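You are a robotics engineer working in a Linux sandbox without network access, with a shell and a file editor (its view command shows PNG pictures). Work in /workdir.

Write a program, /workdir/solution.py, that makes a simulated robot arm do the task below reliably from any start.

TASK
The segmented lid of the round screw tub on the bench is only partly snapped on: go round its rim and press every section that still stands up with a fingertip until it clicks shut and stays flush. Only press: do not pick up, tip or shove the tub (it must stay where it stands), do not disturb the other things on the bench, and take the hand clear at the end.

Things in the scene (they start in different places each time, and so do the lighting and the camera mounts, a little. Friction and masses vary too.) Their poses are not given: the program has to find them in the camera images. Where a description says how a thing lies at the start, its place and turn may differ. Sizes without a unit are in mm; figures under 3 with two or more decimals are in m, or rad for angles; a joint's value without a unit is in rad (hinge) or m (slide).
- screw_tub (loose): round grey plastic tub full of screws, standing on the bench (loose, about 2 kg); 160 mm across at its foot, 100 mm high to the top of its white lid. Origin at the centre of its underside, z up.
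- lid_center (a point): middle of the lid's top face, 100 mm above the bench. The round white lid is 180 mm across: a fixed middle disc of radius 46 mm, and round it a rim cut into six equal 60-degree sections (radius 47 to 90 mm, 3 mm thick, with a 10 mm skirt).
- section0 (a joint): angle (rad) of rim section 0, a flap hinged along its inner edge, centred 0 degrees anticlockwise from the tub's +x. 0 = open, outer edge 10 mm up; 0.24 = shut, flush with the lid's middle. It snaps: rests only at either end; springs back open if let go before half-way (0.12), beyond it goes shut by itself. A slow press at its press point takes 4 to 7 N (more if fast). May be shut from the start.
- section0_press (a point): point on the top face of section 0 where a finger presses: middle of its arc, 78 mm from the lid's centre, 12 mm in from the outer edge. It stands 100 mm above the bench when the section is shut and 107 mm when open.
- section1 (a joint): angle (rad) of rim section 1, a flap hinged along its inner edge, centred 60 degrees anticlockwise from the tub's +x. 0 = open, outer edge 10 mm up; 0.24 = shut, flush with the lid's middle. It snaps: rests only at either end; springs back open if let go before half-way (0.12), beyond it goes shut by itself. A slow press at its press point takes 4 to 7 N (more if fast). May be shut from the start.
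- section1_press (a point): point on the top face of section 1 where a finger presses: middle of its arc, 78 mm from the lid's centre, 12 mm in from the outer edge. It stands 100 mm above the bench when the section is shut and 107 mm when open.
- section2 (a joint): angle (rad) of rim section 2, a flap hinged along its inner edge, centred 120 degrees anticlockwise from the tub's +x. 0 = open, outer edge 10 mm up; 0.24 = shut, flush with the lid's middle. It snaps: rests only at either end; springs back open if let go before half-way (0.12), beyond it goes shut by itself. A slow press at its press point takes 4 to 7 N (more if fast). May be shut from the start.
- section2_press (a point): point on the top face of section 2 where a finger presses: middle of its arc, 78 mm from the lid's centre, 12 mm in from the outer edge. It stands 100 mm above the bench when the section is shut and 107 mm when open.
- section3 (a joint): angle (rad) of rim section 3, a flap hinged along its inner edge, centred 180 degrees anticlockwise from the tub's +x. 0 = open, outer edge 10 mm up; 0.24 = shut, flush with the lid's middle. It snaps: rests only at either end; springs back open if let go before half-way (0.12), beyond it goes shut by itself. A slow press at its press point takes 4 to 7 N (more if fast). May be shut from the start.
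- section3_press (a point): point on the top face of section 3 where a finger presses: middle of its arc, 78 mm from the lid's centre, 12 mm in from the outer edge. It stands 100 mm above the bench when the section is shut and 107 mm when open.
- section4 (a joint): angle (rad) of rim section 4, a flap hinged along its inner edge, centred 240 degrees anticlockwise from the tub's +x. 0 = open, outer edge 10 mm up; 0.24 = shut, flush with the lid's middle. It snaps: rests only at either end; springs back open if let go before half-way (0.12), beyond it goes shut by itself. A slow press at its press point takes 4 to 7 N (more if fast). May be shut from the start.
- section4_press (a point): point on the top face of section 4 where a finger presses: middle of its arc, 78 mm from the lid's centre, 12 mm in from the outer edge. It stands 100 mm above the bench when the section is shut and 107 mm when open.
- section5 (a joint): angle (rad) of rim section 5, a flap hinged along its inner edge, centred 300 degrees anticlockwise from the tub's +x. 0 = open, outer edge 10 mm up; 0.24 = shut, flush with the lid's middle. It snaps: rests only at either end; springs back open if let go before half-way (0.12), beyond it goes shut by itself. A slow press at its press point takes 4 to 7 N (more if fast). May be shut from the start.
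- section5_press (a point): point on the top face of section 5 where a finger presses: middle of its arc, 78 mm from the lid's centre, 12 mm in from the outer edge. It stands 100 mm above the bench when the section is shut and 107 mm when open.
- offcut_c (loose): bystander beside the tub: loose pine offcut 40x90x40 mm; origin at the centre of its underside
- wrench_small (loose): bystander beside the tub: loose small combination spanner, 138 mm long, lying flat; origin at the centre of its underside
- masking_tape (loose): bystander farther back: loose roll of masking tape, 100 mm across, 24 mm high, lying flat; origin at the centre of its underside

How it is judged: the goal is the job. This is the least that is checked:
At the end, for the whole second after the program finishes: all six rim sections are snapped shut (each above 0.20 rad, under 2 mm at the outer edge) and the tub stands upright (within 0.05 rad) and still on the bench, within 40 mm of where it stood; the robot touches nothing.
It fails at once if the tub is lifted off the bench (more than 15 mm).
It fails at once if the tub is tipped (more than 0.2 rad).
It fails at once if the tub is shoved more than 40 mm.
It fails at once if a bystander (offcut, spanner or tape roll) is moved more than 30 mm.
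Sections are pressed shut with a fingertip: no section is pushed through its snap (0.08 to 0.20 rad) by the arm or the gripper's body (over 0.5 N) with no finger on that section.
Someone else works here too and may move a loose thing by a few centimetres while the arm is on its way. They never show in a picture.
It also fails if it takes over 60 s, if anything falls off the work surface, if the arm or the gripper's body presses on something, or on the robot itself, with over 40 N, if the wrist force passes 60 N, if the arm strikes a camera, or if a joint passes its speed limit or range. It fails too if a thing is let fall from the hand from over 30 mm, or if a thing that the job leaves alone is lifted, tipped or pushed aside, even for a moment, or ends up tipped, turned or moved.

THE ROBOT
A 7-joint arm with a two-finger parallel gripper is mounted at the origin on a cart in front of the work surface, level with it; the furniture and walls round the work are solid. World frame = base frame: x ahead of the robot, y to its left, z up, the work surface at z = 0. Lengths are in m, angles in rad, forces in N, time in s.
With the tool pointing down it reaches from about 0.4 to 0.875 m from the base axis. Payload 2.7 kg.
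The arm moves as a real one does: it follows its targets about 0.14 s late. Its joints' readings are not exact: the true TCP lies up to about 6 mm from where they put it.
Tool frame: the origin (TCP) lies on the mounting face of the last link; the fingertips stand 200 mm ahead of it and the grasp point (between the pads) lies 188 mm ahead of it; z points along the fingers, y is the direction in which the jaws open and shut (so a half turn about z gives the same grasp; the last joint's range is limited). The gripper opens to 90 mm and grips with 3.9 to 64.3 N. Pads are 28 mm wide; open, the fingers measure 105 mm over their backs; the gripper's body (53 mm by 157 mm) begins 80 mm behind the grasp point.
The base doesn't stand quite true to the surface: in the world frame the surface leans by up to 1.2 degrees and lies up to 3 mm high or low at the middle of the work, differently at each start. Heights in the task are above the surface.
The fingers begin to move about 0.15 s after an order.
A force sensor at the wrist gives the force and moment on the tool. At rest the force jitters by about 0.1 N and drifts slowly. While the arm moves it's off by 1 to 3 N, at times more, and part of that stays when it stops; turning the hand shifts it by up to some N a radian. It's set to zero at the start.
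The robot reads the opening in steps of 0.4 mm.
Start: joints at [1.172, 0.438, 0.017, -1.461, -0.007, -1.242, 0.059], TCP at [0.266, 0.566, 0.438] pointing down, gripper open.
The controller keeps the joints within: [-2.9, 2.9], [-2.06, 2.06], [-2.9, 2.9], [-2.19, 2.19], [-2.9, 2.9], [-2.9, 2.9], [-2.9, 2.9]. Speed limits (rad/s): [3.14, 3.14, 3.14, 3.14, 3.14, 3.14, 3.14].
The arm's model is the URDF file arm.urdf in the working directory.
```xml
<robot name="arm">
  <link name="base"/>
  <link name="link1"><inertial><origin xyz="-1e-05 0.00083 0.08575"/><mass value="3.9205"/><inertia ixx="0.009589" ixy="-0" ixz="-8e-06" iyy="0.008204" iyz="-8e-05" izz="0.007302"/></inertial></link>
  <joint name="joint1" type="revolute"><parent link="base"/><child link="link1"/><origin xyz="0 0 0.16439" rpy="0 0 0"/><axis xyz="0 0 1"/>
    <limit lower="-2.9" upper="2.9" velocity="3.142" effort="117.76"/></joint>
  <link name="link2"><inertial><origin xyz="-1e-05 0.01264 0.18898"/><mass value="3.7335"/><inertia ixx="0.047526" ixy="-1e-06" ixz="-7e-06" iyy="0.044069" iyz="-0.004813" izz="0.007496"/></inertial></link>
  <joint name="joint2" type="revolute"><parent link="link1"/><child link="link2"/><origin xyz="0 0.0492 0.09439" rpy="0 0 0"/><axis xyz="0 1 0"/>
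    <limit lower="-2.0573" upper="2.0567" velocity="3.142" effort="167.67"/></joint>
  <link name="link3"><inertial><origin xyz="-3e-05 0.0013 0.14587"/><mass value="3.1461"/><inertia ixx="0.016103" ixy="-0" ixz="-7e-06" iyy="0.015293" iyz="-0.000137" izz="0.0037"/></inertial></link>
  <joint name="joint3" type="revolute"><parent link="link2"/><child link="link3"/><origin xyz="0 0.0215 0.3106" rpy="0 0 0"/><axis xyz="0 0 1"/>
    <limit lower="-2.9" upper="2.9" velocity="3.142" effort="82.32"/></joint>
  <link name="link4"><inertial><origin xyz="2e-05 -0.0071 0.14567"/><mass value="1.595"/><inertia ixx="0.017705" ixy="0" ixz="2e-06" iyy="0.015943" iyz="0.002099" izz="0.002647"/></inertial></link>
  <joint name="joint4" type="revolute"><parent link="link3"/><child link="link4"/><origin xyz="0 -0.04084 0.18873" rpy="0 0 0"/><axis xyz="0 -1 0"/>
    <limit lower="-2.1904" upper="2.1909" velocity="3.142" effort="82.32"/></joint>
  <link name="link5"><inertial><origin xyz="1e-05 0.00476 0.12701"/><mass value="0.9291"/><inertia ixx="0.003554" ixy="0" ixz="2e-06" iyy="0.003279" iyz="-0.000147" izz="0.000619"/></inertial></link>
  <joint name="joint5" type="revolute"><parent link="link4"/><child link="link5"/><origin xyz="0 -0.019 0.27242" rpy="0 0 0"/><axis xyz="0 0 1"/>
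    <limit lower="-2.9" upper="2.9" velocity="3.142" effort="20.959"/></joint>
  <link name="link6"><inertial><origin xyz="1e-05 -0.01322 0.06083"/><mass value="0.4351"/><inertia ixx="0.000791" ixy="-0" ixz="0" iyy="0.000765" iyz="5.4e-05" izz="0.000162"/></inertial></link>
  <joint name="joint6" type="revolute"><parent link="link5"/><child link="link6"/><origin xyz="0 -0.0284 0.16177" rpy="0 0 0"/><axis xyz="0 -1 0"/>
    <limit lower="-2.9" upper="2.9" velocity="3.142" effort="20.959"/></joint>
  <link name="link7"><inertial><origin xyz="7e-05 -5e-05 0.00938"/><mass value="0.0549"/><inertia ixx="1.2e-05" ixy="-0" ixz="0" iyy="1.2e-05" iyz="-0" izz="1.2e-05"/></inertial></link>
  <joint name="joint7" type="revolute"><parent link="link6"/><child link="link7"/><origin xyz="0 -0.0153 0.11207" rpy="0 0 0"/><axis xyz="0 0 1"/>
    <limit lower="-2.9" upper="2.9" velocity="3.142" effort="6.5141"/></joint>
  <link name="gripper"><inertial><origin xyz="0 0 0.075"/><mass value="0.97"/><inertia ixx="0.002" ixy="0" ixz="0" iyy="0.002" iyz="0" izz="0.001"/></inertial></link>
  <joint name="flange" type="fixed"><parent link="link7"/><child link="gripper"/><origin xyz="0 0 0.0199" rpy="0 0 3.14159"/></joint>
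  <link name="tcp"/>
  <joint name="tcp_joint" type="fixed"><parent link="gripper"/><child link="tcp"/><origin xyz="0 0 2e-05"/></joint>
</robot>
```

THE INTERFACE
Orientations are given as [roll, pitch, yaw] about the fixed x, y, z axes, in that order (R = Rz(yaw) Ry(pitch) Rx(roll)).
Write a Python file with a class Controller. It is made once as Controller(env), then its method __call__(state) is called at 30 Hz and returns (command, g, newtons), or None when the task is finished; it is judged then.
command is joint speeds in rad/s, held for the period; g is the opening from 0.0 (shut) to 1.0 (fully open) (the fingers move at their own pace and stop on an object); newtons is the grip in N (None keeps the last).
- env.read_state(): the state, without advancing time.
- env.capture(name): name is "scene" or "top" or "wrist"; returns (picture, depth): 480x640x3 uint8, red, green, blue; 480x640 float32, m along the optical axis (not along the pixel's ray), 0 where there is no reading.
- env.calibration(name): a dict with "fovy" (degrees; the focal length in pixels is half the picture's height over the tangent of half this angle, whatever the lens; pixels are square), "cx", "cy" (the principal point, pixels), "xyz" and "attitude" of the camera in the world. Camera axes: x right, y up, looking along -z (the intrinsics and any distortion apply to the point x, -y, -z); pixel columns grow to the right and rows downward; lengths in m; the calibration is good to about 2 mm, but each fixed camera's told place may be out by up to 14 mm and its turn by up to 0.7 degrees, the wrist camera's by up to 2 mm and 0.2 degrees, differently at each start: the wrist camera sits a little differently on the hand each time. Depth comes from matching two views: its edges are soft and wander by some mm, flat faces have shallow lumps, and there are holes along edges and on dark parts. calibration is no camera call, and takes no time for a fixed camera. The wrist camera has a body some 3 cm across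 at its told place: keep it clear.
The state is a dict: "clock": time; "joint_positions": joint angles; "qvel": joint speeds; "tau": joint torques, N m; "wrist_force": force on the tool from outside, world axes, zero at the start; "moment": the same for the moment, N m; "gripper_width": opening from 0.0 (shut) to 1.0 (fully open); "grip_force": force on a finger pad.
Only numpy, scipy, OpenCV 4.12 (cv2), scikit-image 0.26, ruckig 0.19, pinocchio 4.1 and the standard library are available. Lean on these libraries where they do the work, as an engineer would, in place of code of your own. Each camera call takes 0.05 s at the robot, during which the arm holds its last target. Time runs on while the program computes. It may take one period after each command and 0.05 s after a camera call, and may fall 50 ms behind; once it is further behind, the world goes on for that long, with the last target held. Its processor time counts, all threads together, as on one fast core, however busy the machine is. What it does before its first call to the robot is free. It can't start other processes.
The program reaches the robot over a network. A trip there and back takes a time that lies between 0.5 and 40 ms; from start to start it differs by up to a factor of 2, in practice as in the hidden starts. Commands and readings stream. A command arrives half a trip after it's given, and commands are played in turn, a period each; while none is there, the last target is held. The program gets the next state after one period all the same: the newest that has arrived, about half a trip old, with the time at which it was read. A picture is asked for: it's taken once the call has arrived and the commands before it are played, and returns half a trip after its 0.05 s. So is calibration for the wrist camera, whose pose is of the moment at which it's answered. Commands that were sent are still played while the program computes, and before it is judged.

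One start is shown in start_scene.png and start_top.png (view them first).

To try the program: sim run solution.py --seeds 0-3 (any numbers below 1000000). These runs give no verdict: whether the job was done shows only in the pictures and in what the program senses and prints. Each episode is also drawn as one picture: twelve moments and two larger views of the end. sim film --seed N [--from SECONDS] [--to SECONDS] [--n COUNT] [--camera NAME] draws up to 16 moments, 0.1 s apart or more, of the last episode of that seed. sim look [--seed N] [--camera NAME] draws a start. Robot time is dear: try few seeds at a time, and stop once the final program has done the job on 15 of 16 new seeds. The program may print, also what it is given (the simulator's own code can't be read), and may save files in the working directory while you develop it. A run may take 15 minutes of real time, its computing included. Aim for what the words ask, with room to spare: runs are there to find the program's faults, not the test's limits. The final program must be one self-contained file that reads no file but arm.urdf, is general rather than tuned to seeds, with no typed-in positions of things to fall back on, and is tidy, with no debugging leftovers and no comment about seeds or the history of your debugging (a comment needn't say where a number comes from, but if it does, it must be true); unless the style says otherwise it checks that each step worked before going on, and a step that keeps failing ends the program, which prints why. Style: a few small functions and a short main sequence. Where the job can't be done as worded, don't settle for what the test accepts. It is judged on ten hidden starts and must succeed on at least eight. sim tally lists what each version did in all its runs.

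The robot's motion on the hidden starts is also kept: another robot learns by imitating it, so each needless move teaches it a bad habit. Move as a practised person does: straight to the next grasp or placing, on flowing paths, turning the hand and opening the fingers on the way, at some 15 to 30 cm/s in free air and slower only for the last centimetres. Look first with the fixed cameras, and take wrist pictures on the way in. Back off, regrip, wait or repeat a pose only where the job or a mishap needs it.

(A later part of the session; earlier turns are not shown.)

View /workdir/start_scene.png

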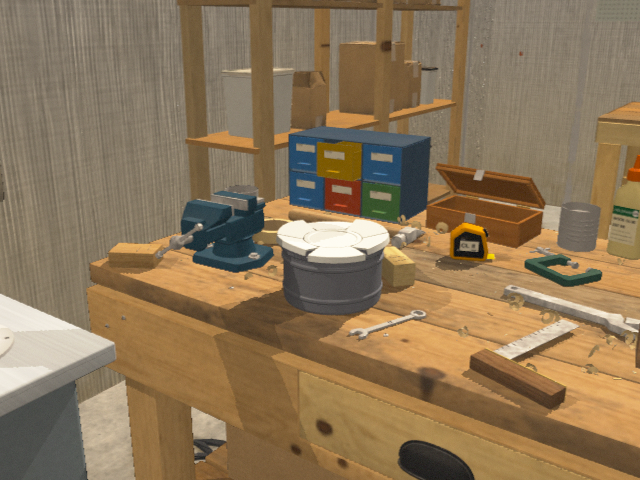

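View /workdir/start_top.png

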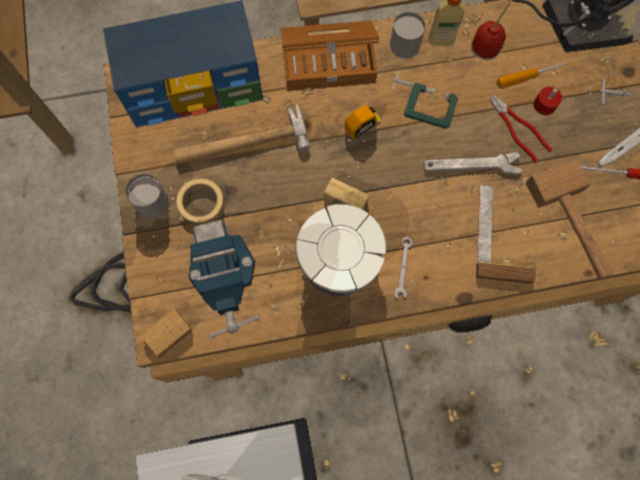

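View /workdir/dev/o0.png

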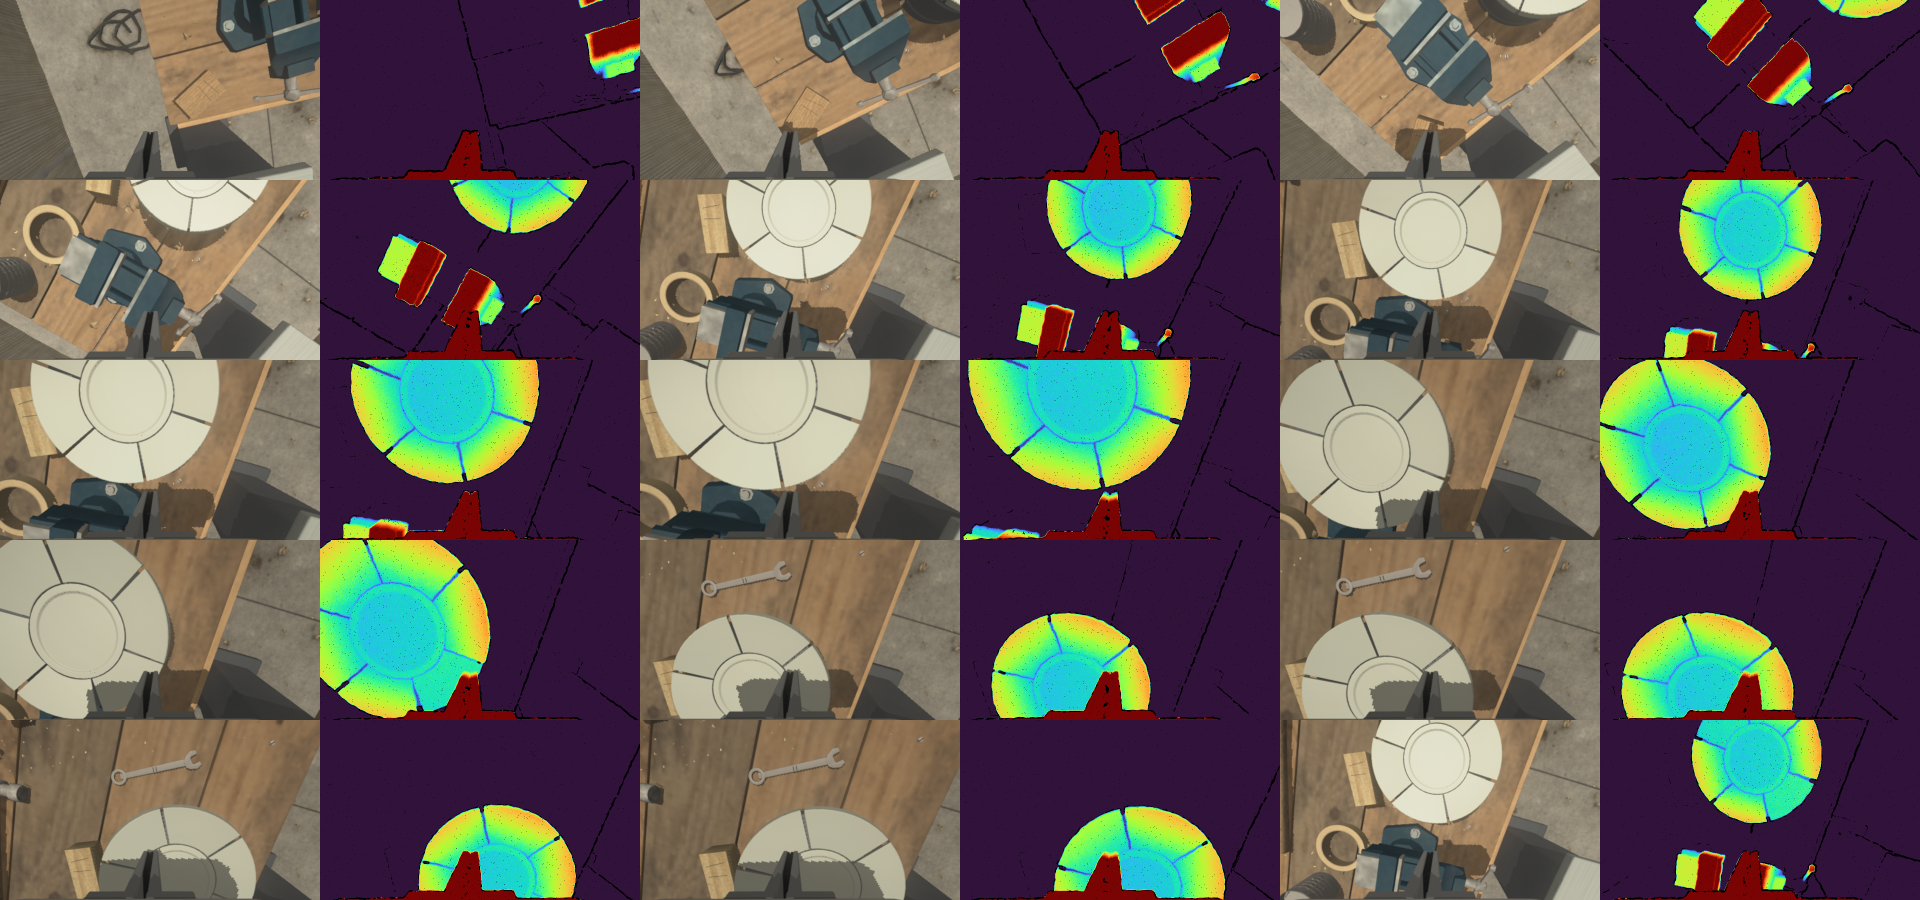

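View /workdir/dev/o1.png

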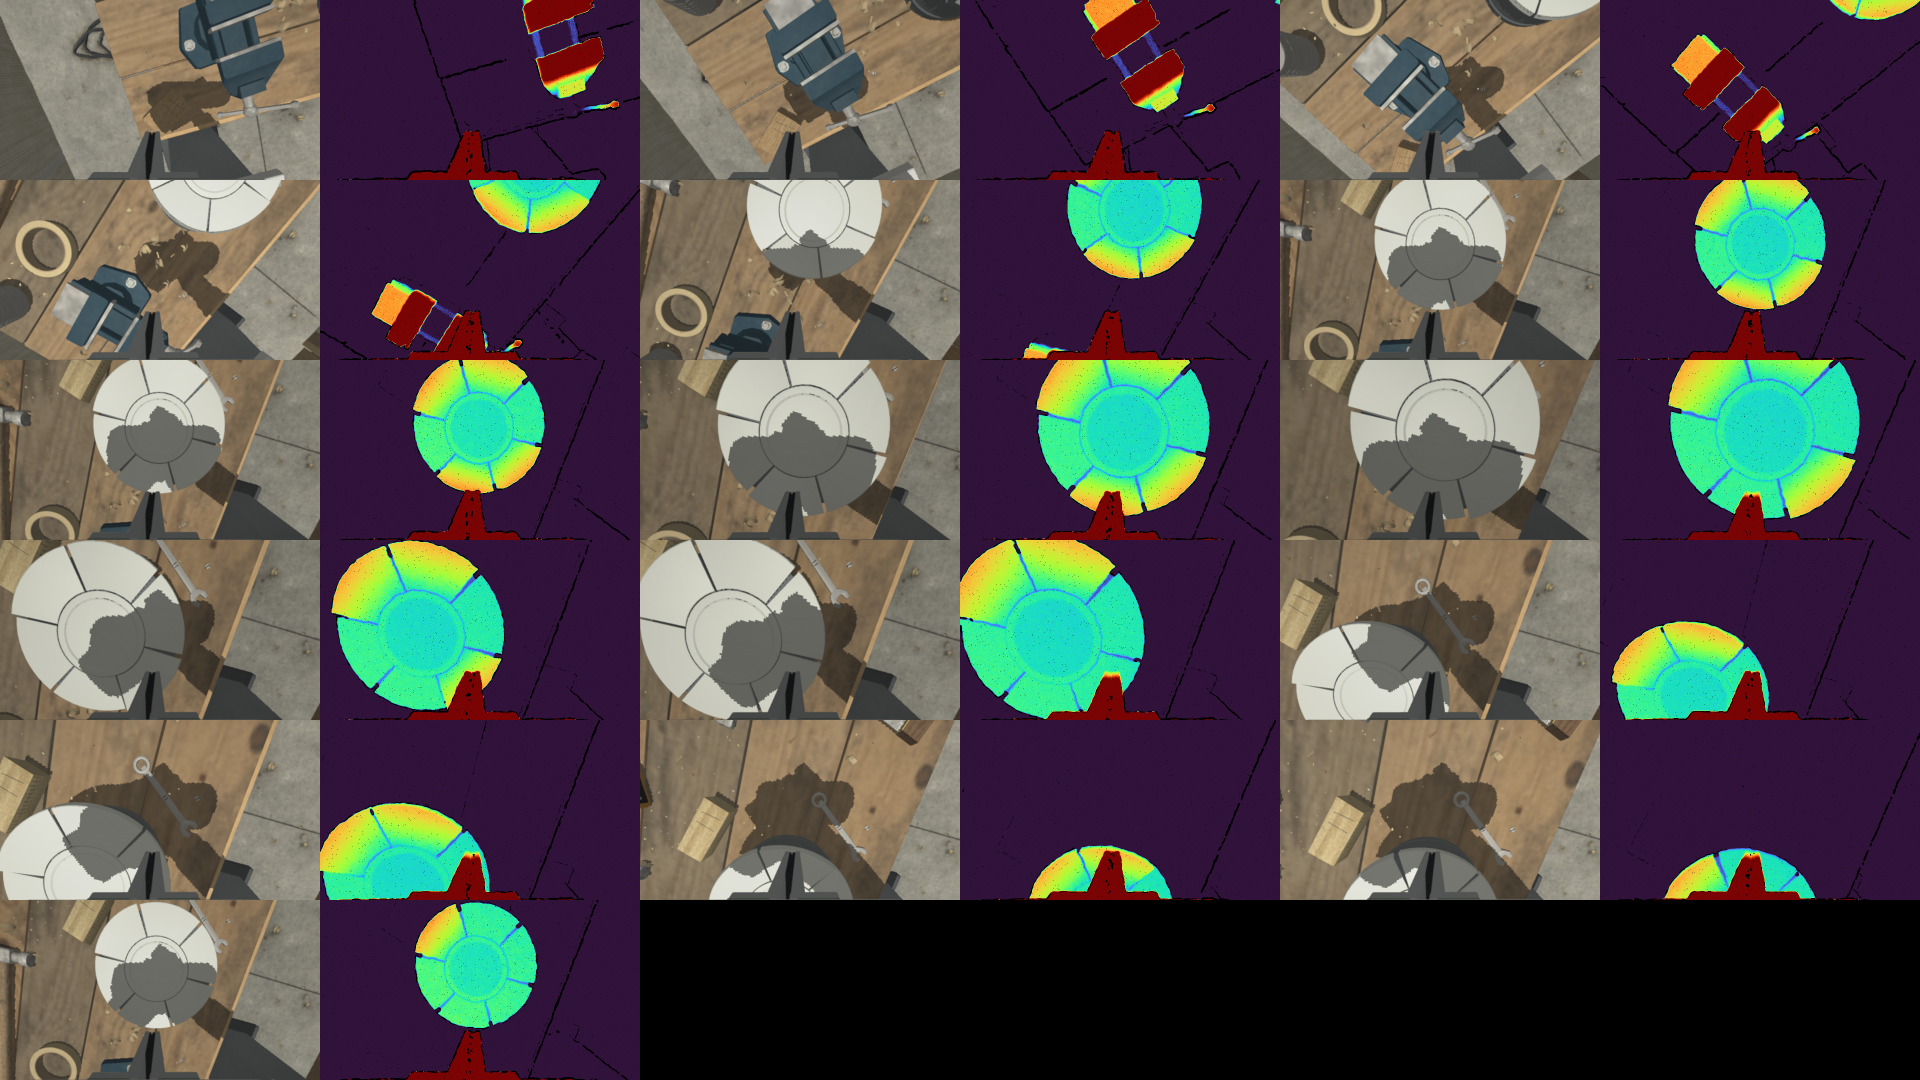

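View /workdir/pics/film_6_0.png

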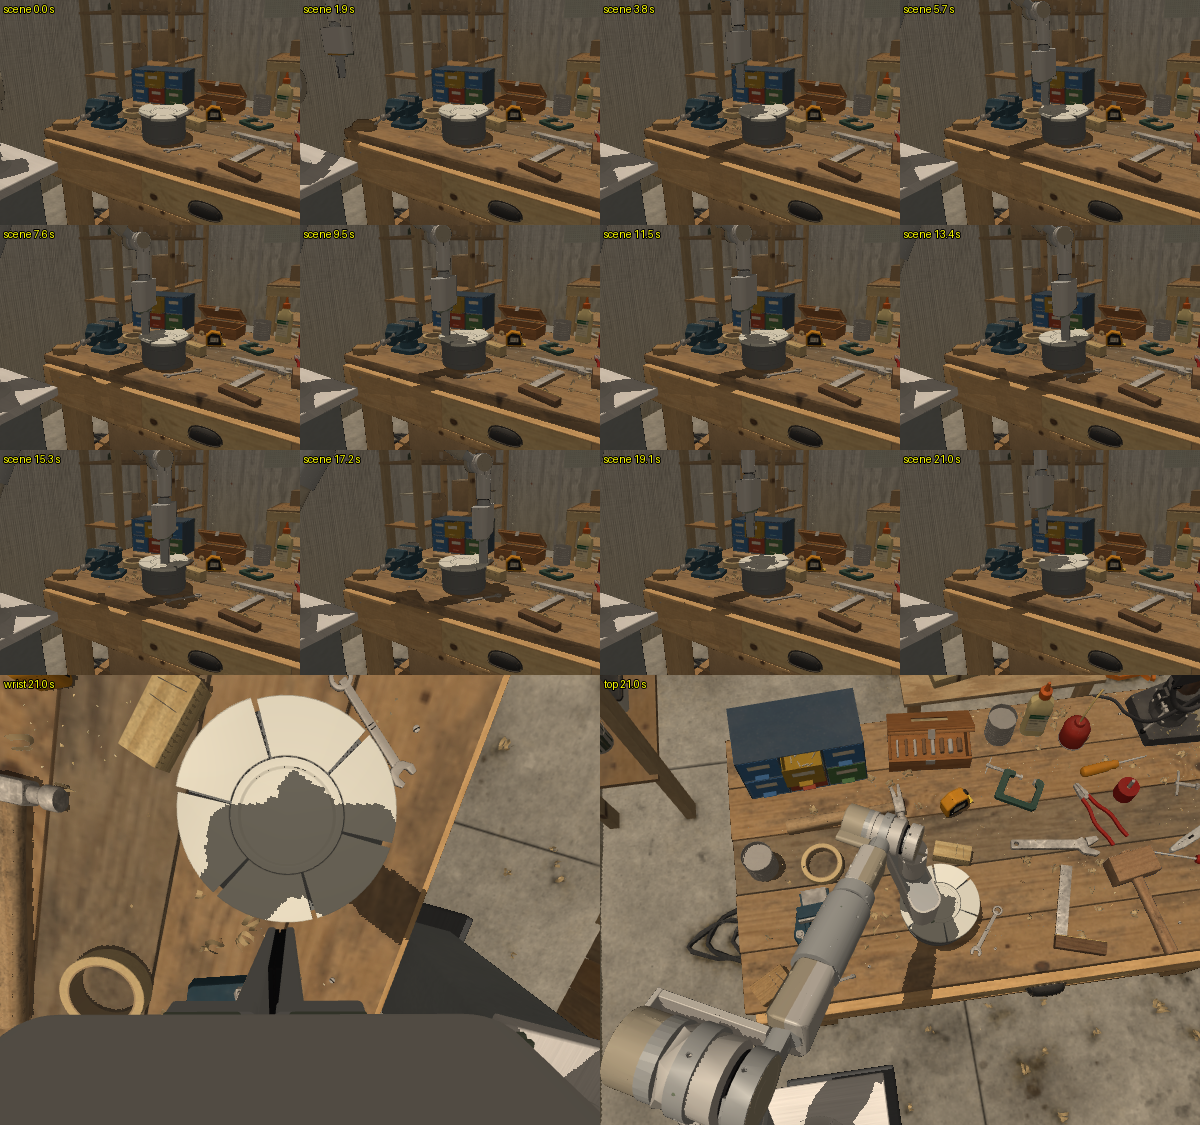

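```bash
cd /workdir; cat > solution.py <<'E'
"""Press the raised rim sections of the screw tub's lid shut with the closed fingertips.

The top camera finds the lid. Wrist pictures taken on the way keep its place, its turn and the
state of each section up to date. A press ends when the wrist feels the click, and a last picture
from the withdrawn hand confirms that all six sections lie flush.
"""
from dataclasses import dataclass

import cv2
import numpy as np
import pinocchio as pin
from ruckig import InputParameter, OutputParameter, Ruckig, Synchronization
from scipy.optimize import least_squares

DT = 1 / 30
FINGER_LENGTH = 0.200
GRIP_FORCE = 20.0

SECTIONS = 6
PITCH = 2 * np.pi / SECTIONS
LID_HEIGHT = 0.100
LID_RADIUS = 0.089
HINGE_RADIUS = 0.047
PRESS_RADIUS = 0.075
RAISED_SLOPE = 0.10      # an open section slopes by 0.24, a shut one by 0

# Fingertip heights above the flush lid.
CRUISE_HEIGHT = 0.125
CLEAR_HEIGHT = 0.110
HOP_HEIGHT = 0.030
PRESS_HEIGHT = 0.016
LIFT_OFF_HEIGHT = 0.005

TRAVEL_SPEED = 0.28
PRESS_SPEED = 0.025
PRESS_DEPTH = 0.0015     # how far below flush a press may aim; each retry adds as much again
CLICK_FORCE = 2.2
STOP_FORCE = 12.0
AIM_TOLERANCE = 0.006
MAX_TRIES = 3
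TIME_LIMIT = 52.0


class Failure(Exception):
    """A step keeps failing, so the program ends."""


def heading(angle):
    return np.array([np.cos(angle), np.sin(angle)])


def wrap(angle, period=2 * np.pi):
    return (angle + period / 2) % period - period / 2


# ---------------------------------------------------------------------------------- perception

@dataclass
class Lid:
    centre: np.ndarray   # x, y
    turn: float          # direction of the middle of section 0
    slope: np.ndarray    # of each section, outwards; NaN if not seen
    flush: np.ndarray    # height of each section's hinge; NaN if not seen

    @property
    def top(self):
        return np.nanmedian(self.flush)

    def raised(self):
        return [k for k in range(SECTIONS) if self.slope[k] > RAISED_SLOPE]

    def press_point(self, k):
        return self.centre + PRESS_RADIUS * heading(self.turn + k * PITCH)


def camera_pose(calibration):
    return pin.SE3(pin.rpy.rpyToMatrix(*calibration["attitude"]), np.array(calibration["xyz"]))


def point_cloud(depth, lens, pose, step):
    """World point of every step-th pixel, NaN where there is no reading."""
    focal = depth.shape[0] / 2 / np.tan(np.radians(lens["fovy"]) / 2)
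    rows, cols = np.ogrid[:depth.shape[0]:step, :depth.shape[1]:step]
    z = np.where(depth[::step, ::step] > 0, depth[::step, ::step], np.nan)
    local = np.dstack([(cols - lens["cx"]) / focal * z, (lens["cy"] - rows) / focal * z, -z])
    return local @ pose.rotation.T + pose.translation


def rim_points(cloud, top, band):
    """Points within band of the height top that border on a drop."""
    level = np.abs(cloud[..., 2] - top - 0.004) < band
    low = (cloud[..., 2] < top - band - 0.015).astype(np.uint8)
    solid = cv2.morphologyEx(level.astype(np.uint8), cv2.MORPH_CLOSE, np.ones((5, 5)))
    border = solid > cv2.erode(solid, np.ones((3, 3)))
    return cloud[level & border & (cv2.dilate(low, np.ones((9, 9))) > 0)][:, :2]


def find_circle(rim, near=None):
    """Centre of the lid-sized circle through the most rim points, and its arc that they cover."""
    cell = 0.005
    turns = np.linspace(0, 2 * np.pi, 120, endpoint=False)
    votes = (rim[:, None] + LID_RADIUS * heading(turns).T).reshape(-1, 2)
    if near is not None:
        votes = votes[np.linalg.norm(votes - near, axis=1) < 0.10]
    if len(votes) < 50:
        return None, 0.0
    corner = votes.min(axis=0)
    cells = ((votes - corner) / cell).astype(int)
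    tally = np.zeros(cells.max(axis=0) + 1, np.float32)
    np.add.at(tally, tuple(cells.T), 1)
    peak = np.unravel_index(cv2.GaussianBlur(tally, (3, 3), 0).argmax(), tally.shape)
    start = corner + (np.array(peak) + 0.5) * cell

    def misfit(centre):
        return np.linalg.norm(rim - centre, axis=1) - LID_RADIUS

    centre = least_squares(misfit, start, loss="arctan", f_scale=0.004, x_scale=cell).x
    x, y = (rim[np.abs(misfit(centre)) < 0.005] - centre).T
    return centre, np.radians(10) * len(np.unique(np.arctan2(y, x) // np.radians(10)))


def find_turn(grey, offset, on_lid):
    """Direction of a section's middle (modulo the pitch), from the dark seams between them."""
    surround = cv2.morphologyEx(grey, cv2.MORPH_CLOSE, np.ones((5, 5)))
    darkness = 1 - grey / np.maximum(surround, 1)
    radius = np.linalg.norm(offset, axis=-1)
    ring = on_lid & (radius > HINGE_RADIUS + 0.007) & (radius < LID_RADIUS - 0.007)
    angle = np.arctan2(offset[ring, 1], offset[ring, 0])
    return np.angle(np.sum(darkness[ring] ** 2 * np.exp(1j * SECTIONS * angle))) / SECTIONS + PITCH / 2


def measure_section(offset, height, direction):
    """Outward slope and hinge height of one section, from the lid's points."""
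    out, across = offset @ heading(direction), offset @ heading(direction + np.pi / 2)
    inside = (out > HINGE_RADIUS + 0.003) & (out < LID_RADIUS - 0.007) & (np.abs(across) < 0.4 * out)
    out, height = out[inside] - HINGE_RADIUS, height[inside]
    if len(out) < 100 or out.std() < 0.007:
        return np.nan, np.nan
    return np.polyfit(out, height, 1)


def find_lid(picture, cloud, top, band, known=None):
    """The lid in one picture, or None. Its sections are numbered as those of the known lid."""
    centre, arc = find_circle(rim_points(cloud, top, band), known and known.centre)
    if arc < np.radians(100):
        return None
    offset = cloud[..., :2] - centre
    on_lid = (np.abs(cloud[..., 2] - top - 0.004) < band) & (np.linalg.norm(offset, axis=-1) < LID_RADIUS)
    grey = cv2.resize(picture[..., 1], cloud.shape[1::-1], interpolation=cv2.INTER_AREA)
    turn = find_turn(grey, offset, on_lid)
    if known:
        turn = known.turn + wrap(turn - known.turn, PITCH)
    offset, height = offset[on_lid], cloud[on_lid, 2]
    slope, flush = np.array([measure_section(offset, height, turn + k * PITCH) for k in range(SECTIONS)]).T
    return None if np.isnan(slope).all() else Lid(centre, turn, slope, flush)
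E
cat > dev/t.py <<'E'
import sys;sys.path.insert(0,'.')
from solution import *
import pickle,glob,time
np.set_printoptions(precision=3,suppress=True,linewidth=200)
m=pin.buildModelFromUrdf('arm.urdf');da=m.createData()
def fk(q): pin.framesForwardKinematics(m,da,q);return da.oMf[m.getFrameId('tcp')].copy()
for fn in sorted(glob.glob('dev/cap_*.pkl')):
    d=pickle.load(open(fn,'rb')); im,dep=d['top'];c=d['top_cal'];t=time.process_time()
    P=point_cloud(dep,c,camera_pose(c),1); L=find_lid(im,P,.1,.03); print(L,time.process_time()-t)
    k=(np.abs(P[...,0]-.55)<.15)&(np.abs(P[...,1]+.05)<.08); print('vise',np.percentile(P[k][:,2],99.5)-L.top)
    mount=fk(d['state']['joint_positions']).inverse()*camera_pose(d['wrist_cal'])
for fn in sorted(glob.glob('dev/exp_*.pkl')):
    d=pickle.load(open(fn,'rb')); K=Lid(d['c'][:2],0.3,0,0)
    for p in d['pics']:
      for w in ((0,.15,.5,1) if p['tag']=='move' else (0,)):
        T=fk(p['a']['joint_positions']*(1-w)+w*p['b']['joint_positions']);t=time.process_time()
        P=point_cloud(p['dep'],p['cal'],T*mount,2)
        loc=(P-T.translation)@T.rotation; P[(loc[...,2]<.204)&(np.hypot(loc[...,0],loc[...,1])<.025)]=np.nan
        L=find_lid(p['im'],P,d['c'][2],.014,K); t=time.process_time()-t
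        if L: print(p['tag'],w,L.centre*1000,'%.3f'%L.turn,L.slope,(L.flush*1000).round(1),'%.3f'%t)
        else: print(p['tag'],None)
E
python dev/t.py
```

```text
Lid(centre=array([ 0.499, -0.337]), turn=np.float64(0.2837574084504735), slope=array([-0.004,  0.093,  0.003,  0.198,  0.159, -0.027]), flush=array([0.111, 0.107, 0.104, 0.105, 0.107, 0.111])) 0.127927444
vise 0.023371332419708887
Lid(centre=array([ 0.568, -0.289]), turn=np.float64(0.14508496206849525), slope=array([-0.175,  0.148,  0.216, -0.07 ,  0.135,  0.041]), flush=array([0.109, 0.106, 0.103, 0.103, 0.108, 0.106])) 0.10803110999999999
vise 0.026527689000748506
Lid(centre=array([ 0.475, -0.241]), turn=np.float64(0.4652775563872044), slope=array([0.013, 0.323, 0.117, 0.094, 0.069, 0.167]), flush=array([0.097, 0.091, 0.097, 0.097, 0.098, 0.096])) 0.09074234199999998
vise 0.023783360289157604
Lid(centre=array([ 0.501, -0.341]), turn=np.float64(0.5393717657890711), slope=array([-0.16 ,  0.281,  0.223,  0.03 ,  0.086,  0.096]), flush=array([0.106, 0.105, 0.103, 0.104, 0.105, 0.108])) 0.09230123200000007
vise 0.02883990622414101
move None
move None
move None
move None
move 0 [ 446.737 -114.076] 0.476 [   nan    nan -0.115    nan    nan    nan] [  nan   nan 107.5   nan   nan   nan] 0.024
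move 0.15 [ 445.82  -116.847] 0.423 [   nan    nan -0.121    nan    nan    nan] [  nan   nan 107.3   nan   nan   nan] 0.028
move 0.5 [ 443.717 -123.166] 0.409 [   nan    nan -0.121    nan    nan    nan] [ nan  nan 107.  nan  nan  nan] 0.025
move None
move None
move None
move None
move 1 [ 444.842 -132.326] -0.002 [   nan    nan -0.068    nan    nan    nan] [  nan   nan 108.4   nan   nan   nan] 0.025
move 0 [ 485.726 -254.364] 0.492 [  nan 0.244 0.256   nan   nan   nan] [  nan 102.4 102.9   nan   nan   nan] 0.030
move 0.15 [ 484.959 -257.155] 0.485 [  nan 0.244 0.256   nan   nan   nan] [  nan 102.2 102.7   nan   nan   nan] 0.026
move 0.5 [ 483.101 -263.669] 0.466 [  nan 0.244 0.256   nan   nan   nan] [  nan 101.8 102.3   nan   nan   nan] 0.025
move 1 [ 480.297 -272.939] 0.441 [  nan 0.244 0.256   nan   nan   nan] [  nan 101.1 101.6   nan   nan   nan] 0.025
move 0 [ 484.997 -257.04 ] 0.465 [0.227 0.247 0.251 0.264   nan   nan] [101.9 101.9 102.8 102.9   nan   nan] 0.027
move 0.15 [ 484.851 -258.719] 0.460 [0.227 0.247 0.251 0.264   nan   nan] [101.8 101.8 102.7 102.8   nan   nan] 0.024
move 0.5 [ 484.525 -262.673] 0.449 [0.227 0.247 0.251 0.264   nan   nan] [101.5 101.5 102.4 102.5   nan   nan] 0.025
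move 1 [ 484.009 -268.301] 0.433 [0.227 0.247 0.251 0.264   nan   nan] [101.1 101.1 102.  102.1   nan   nan] 0.028
still 0 [ 484.823 -259.007] 0.464 [0.233 0.245 0.259 0.262   nan 0.227] [101.7 101.9 102.5 102.9   nan 102.2] 0.028
hover 0 [ 484.969 -258.38 ] 0.453 [0.235 0.245 0.258 0.261   nan   nan] [101.6 101.8 102.4 102.7   nan   nan] 0.033
down 0 [ 485.051 -258.509] 0.452 [0.236 0.242 0.26  0.265   nan   nan] [101.4 101.8 102.3 102.6   nan   nan] 0.040
hover 0 [ 483.617 -258.677] 0.474 [0.233 0.239 0.27  0.259 0.259 0.24 ] [101.2 101.8 102.4 103.  102.3 101.5] 0.026
down 0 [ 483.63  -258.936] 0.482 [ 0.23   0.246 -0.019  0.263  0.255  0.241] [101.2 101.5 102.5 102.9 102.4 101.5] 0.024
hover 0 [ 483.85  -259.258] 0.503 [0.235   nan   nan 0.226 0.251 0.237] [101.3   nan   nan 103.8 102.5 101.7] 0.023
down 0 [ 483.759 -259.353] 0.504 [0.225   nan   nan   nan 0.251 0.241] [101.5   nan   nan   nan 102.5 101.6] 0.025
hover 0 [ 484.488 -259.356] 0.452 [0.206   nan   nan 0.268 0.254 0.231] [102.2   nan   nan 102.8 102.7 102.2] 0.025
down 0 [ 484.74  -259.317] 0.452 [0.192   nan   nan 0.259 0.256   nan] [102.5   nan   nan 102.9 102.6   nan] 0.023
end 0 [ 484.561 -259.474] 0.464 [ 0.23   0.239  0.007  0.26     nan -0.021] [101.6 101.9 102.7 103.1   nan 102. ] 0.029
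move None
move None
move None
move None
move None
move None
move None
move None
move None
move None
move None
move None
move 0 [ 494.405 -338.178] 0.562 [  nan 0.253 0.249   nan   nan   nan] [  nan 106.6 106.    nan   nan   nan] 0.025
move 0.15 [ 493.851 -340.894] 0.555 [  nan 0.252 0.249   nan   nan   nan] [  nan 106.5 105.9   nan   nan   nan] 0.023
move 0.5 [ 492.579 -347.234] 0.539 [  nan 0.252 0.248   nan   nan   nan] [  nan 106.3 105.6   nan   nan   nan] 0.025
move 1 [ 490.493 -356.289] 0.517 [  nan 0.252 0.246   nan   nan   nan] [  nan 105.9 105.2   nan   nan   nan] 0.026
move 0 [ 493.754 -339.981] 0.548 [ 0.007  0.252  0.247 -0.012    nan    nan] [106.4 106.4 106.  105.7   nan   nan] 0.024
move 0.15 [ 493.534 -342.578] 0.541 [ 0.007  0.252  0.247 -0.011    nan    nan] [106.3 106.3 105.9 105.6   nan   nan] 0.023
move 0.5 [ 493.034 -348.602] 0.526 [ 0.006  0.252  0.247 -0.011    nan    nan] [106.  106.  105.6 105.4   nan   nan] 0.020
move 1 [ 492.175 -357.156] 0.504 [ 0.006  0.252  0.247 -0.011    nan    nan] [105.6 105.5 105.1 104.9   nan   nan] 0.020
move 0 [ 493.203 -341.471] 0.547 [ 0.     0.255  0.248 -0.009  0.24   0.25 ] [106.5 106.4 106.  105.7 105.9 106.2] 0.027
move 0.15 [ 493.203 -342.025] 0.546 [-0.     0.255  0.248 -0.008  0.24   0.25 ] [106.4 106.3 105.9 105.6 105.8 106.1] 0.023
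move 0.5 [ 493.186 -343.348] 0.542 [-0.     0.255  0.248 -0.008  0.24   0.249] [106.1 106.  105.7 105.3 105.5 105.9] 0.024
move 1 [ 493.134 -345.205] 0.537 [-0.001  0.256  0.249 -0.008  0.24   0.249] [105.8 105.7 105.4 105.  105.2 105.5] 0.025
still 0 [ 493.219 -342.039] 0.545 [ 0.003  0.261  0.246 -0.003  0.236  0.249] [106.4 106.2 106.  105.5 105.8 106.2] 0.025
hover 0 [ 493.105 -342.46 ] 0.546 [ 0.005  0.258  0.244 -0.013    nan  0.249] [105.9 105.9 105.5 105.2   nan 105.7] 0.026
down 0 [ 493.393 -342.327] 0.544 [ 0.007 -0.004  0.248 -0.013    nan  0.252] [105.7 105.8 105.3 105.1   nan 105.6] 0.025
hover 0 [ 492.83  -342.079] 0.553 [ 0.005  0.002  0.248 -0.01   0.243  0.251] [105.8 105.9 105.7 105.2 105.2 105.6] 0.029
down 0 [ 492.574 -341.835] 0.559 [ 0.007  0.011  0.002 -0.01   0.243  0.247] [105.6 105.6 105.3 105.  105.  105.4] 0.028
hover 0 [ 492.43  -342.526] 0.569 [0.      nan   nan 0.011 0.244 0.25 ] [105.8   nan   nan 105.3 105.1 105.5] 0.023
down 0 [ 492.408 -342.44 ] 0.572 [-0.003    nan    nan    nan  0.238  0.25 ] [105.9   nan   nan   nan 105.1 105.3] 0.023
hover 0 [ 492.757 -342.909] 0.582 [   nan    nan    nan -0.02   0.217  0.231] [  nan   nan   nan 105.8 106.1 106.2] 0.021
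down 0 [ 492.761 -342.629] 0.565 [   nan    nan    nan    nan -0.062  0.239] [  nan   nan   nan   nan 106.1 105.7] 0.022
end 0 [ 492.899 -341.777] 0.546 [ 0.002  0.008 -0.01  -0.008 -0.013  0.251] [106.5 106.4 106.2 105.7 105.8 106.2] 0.029
```

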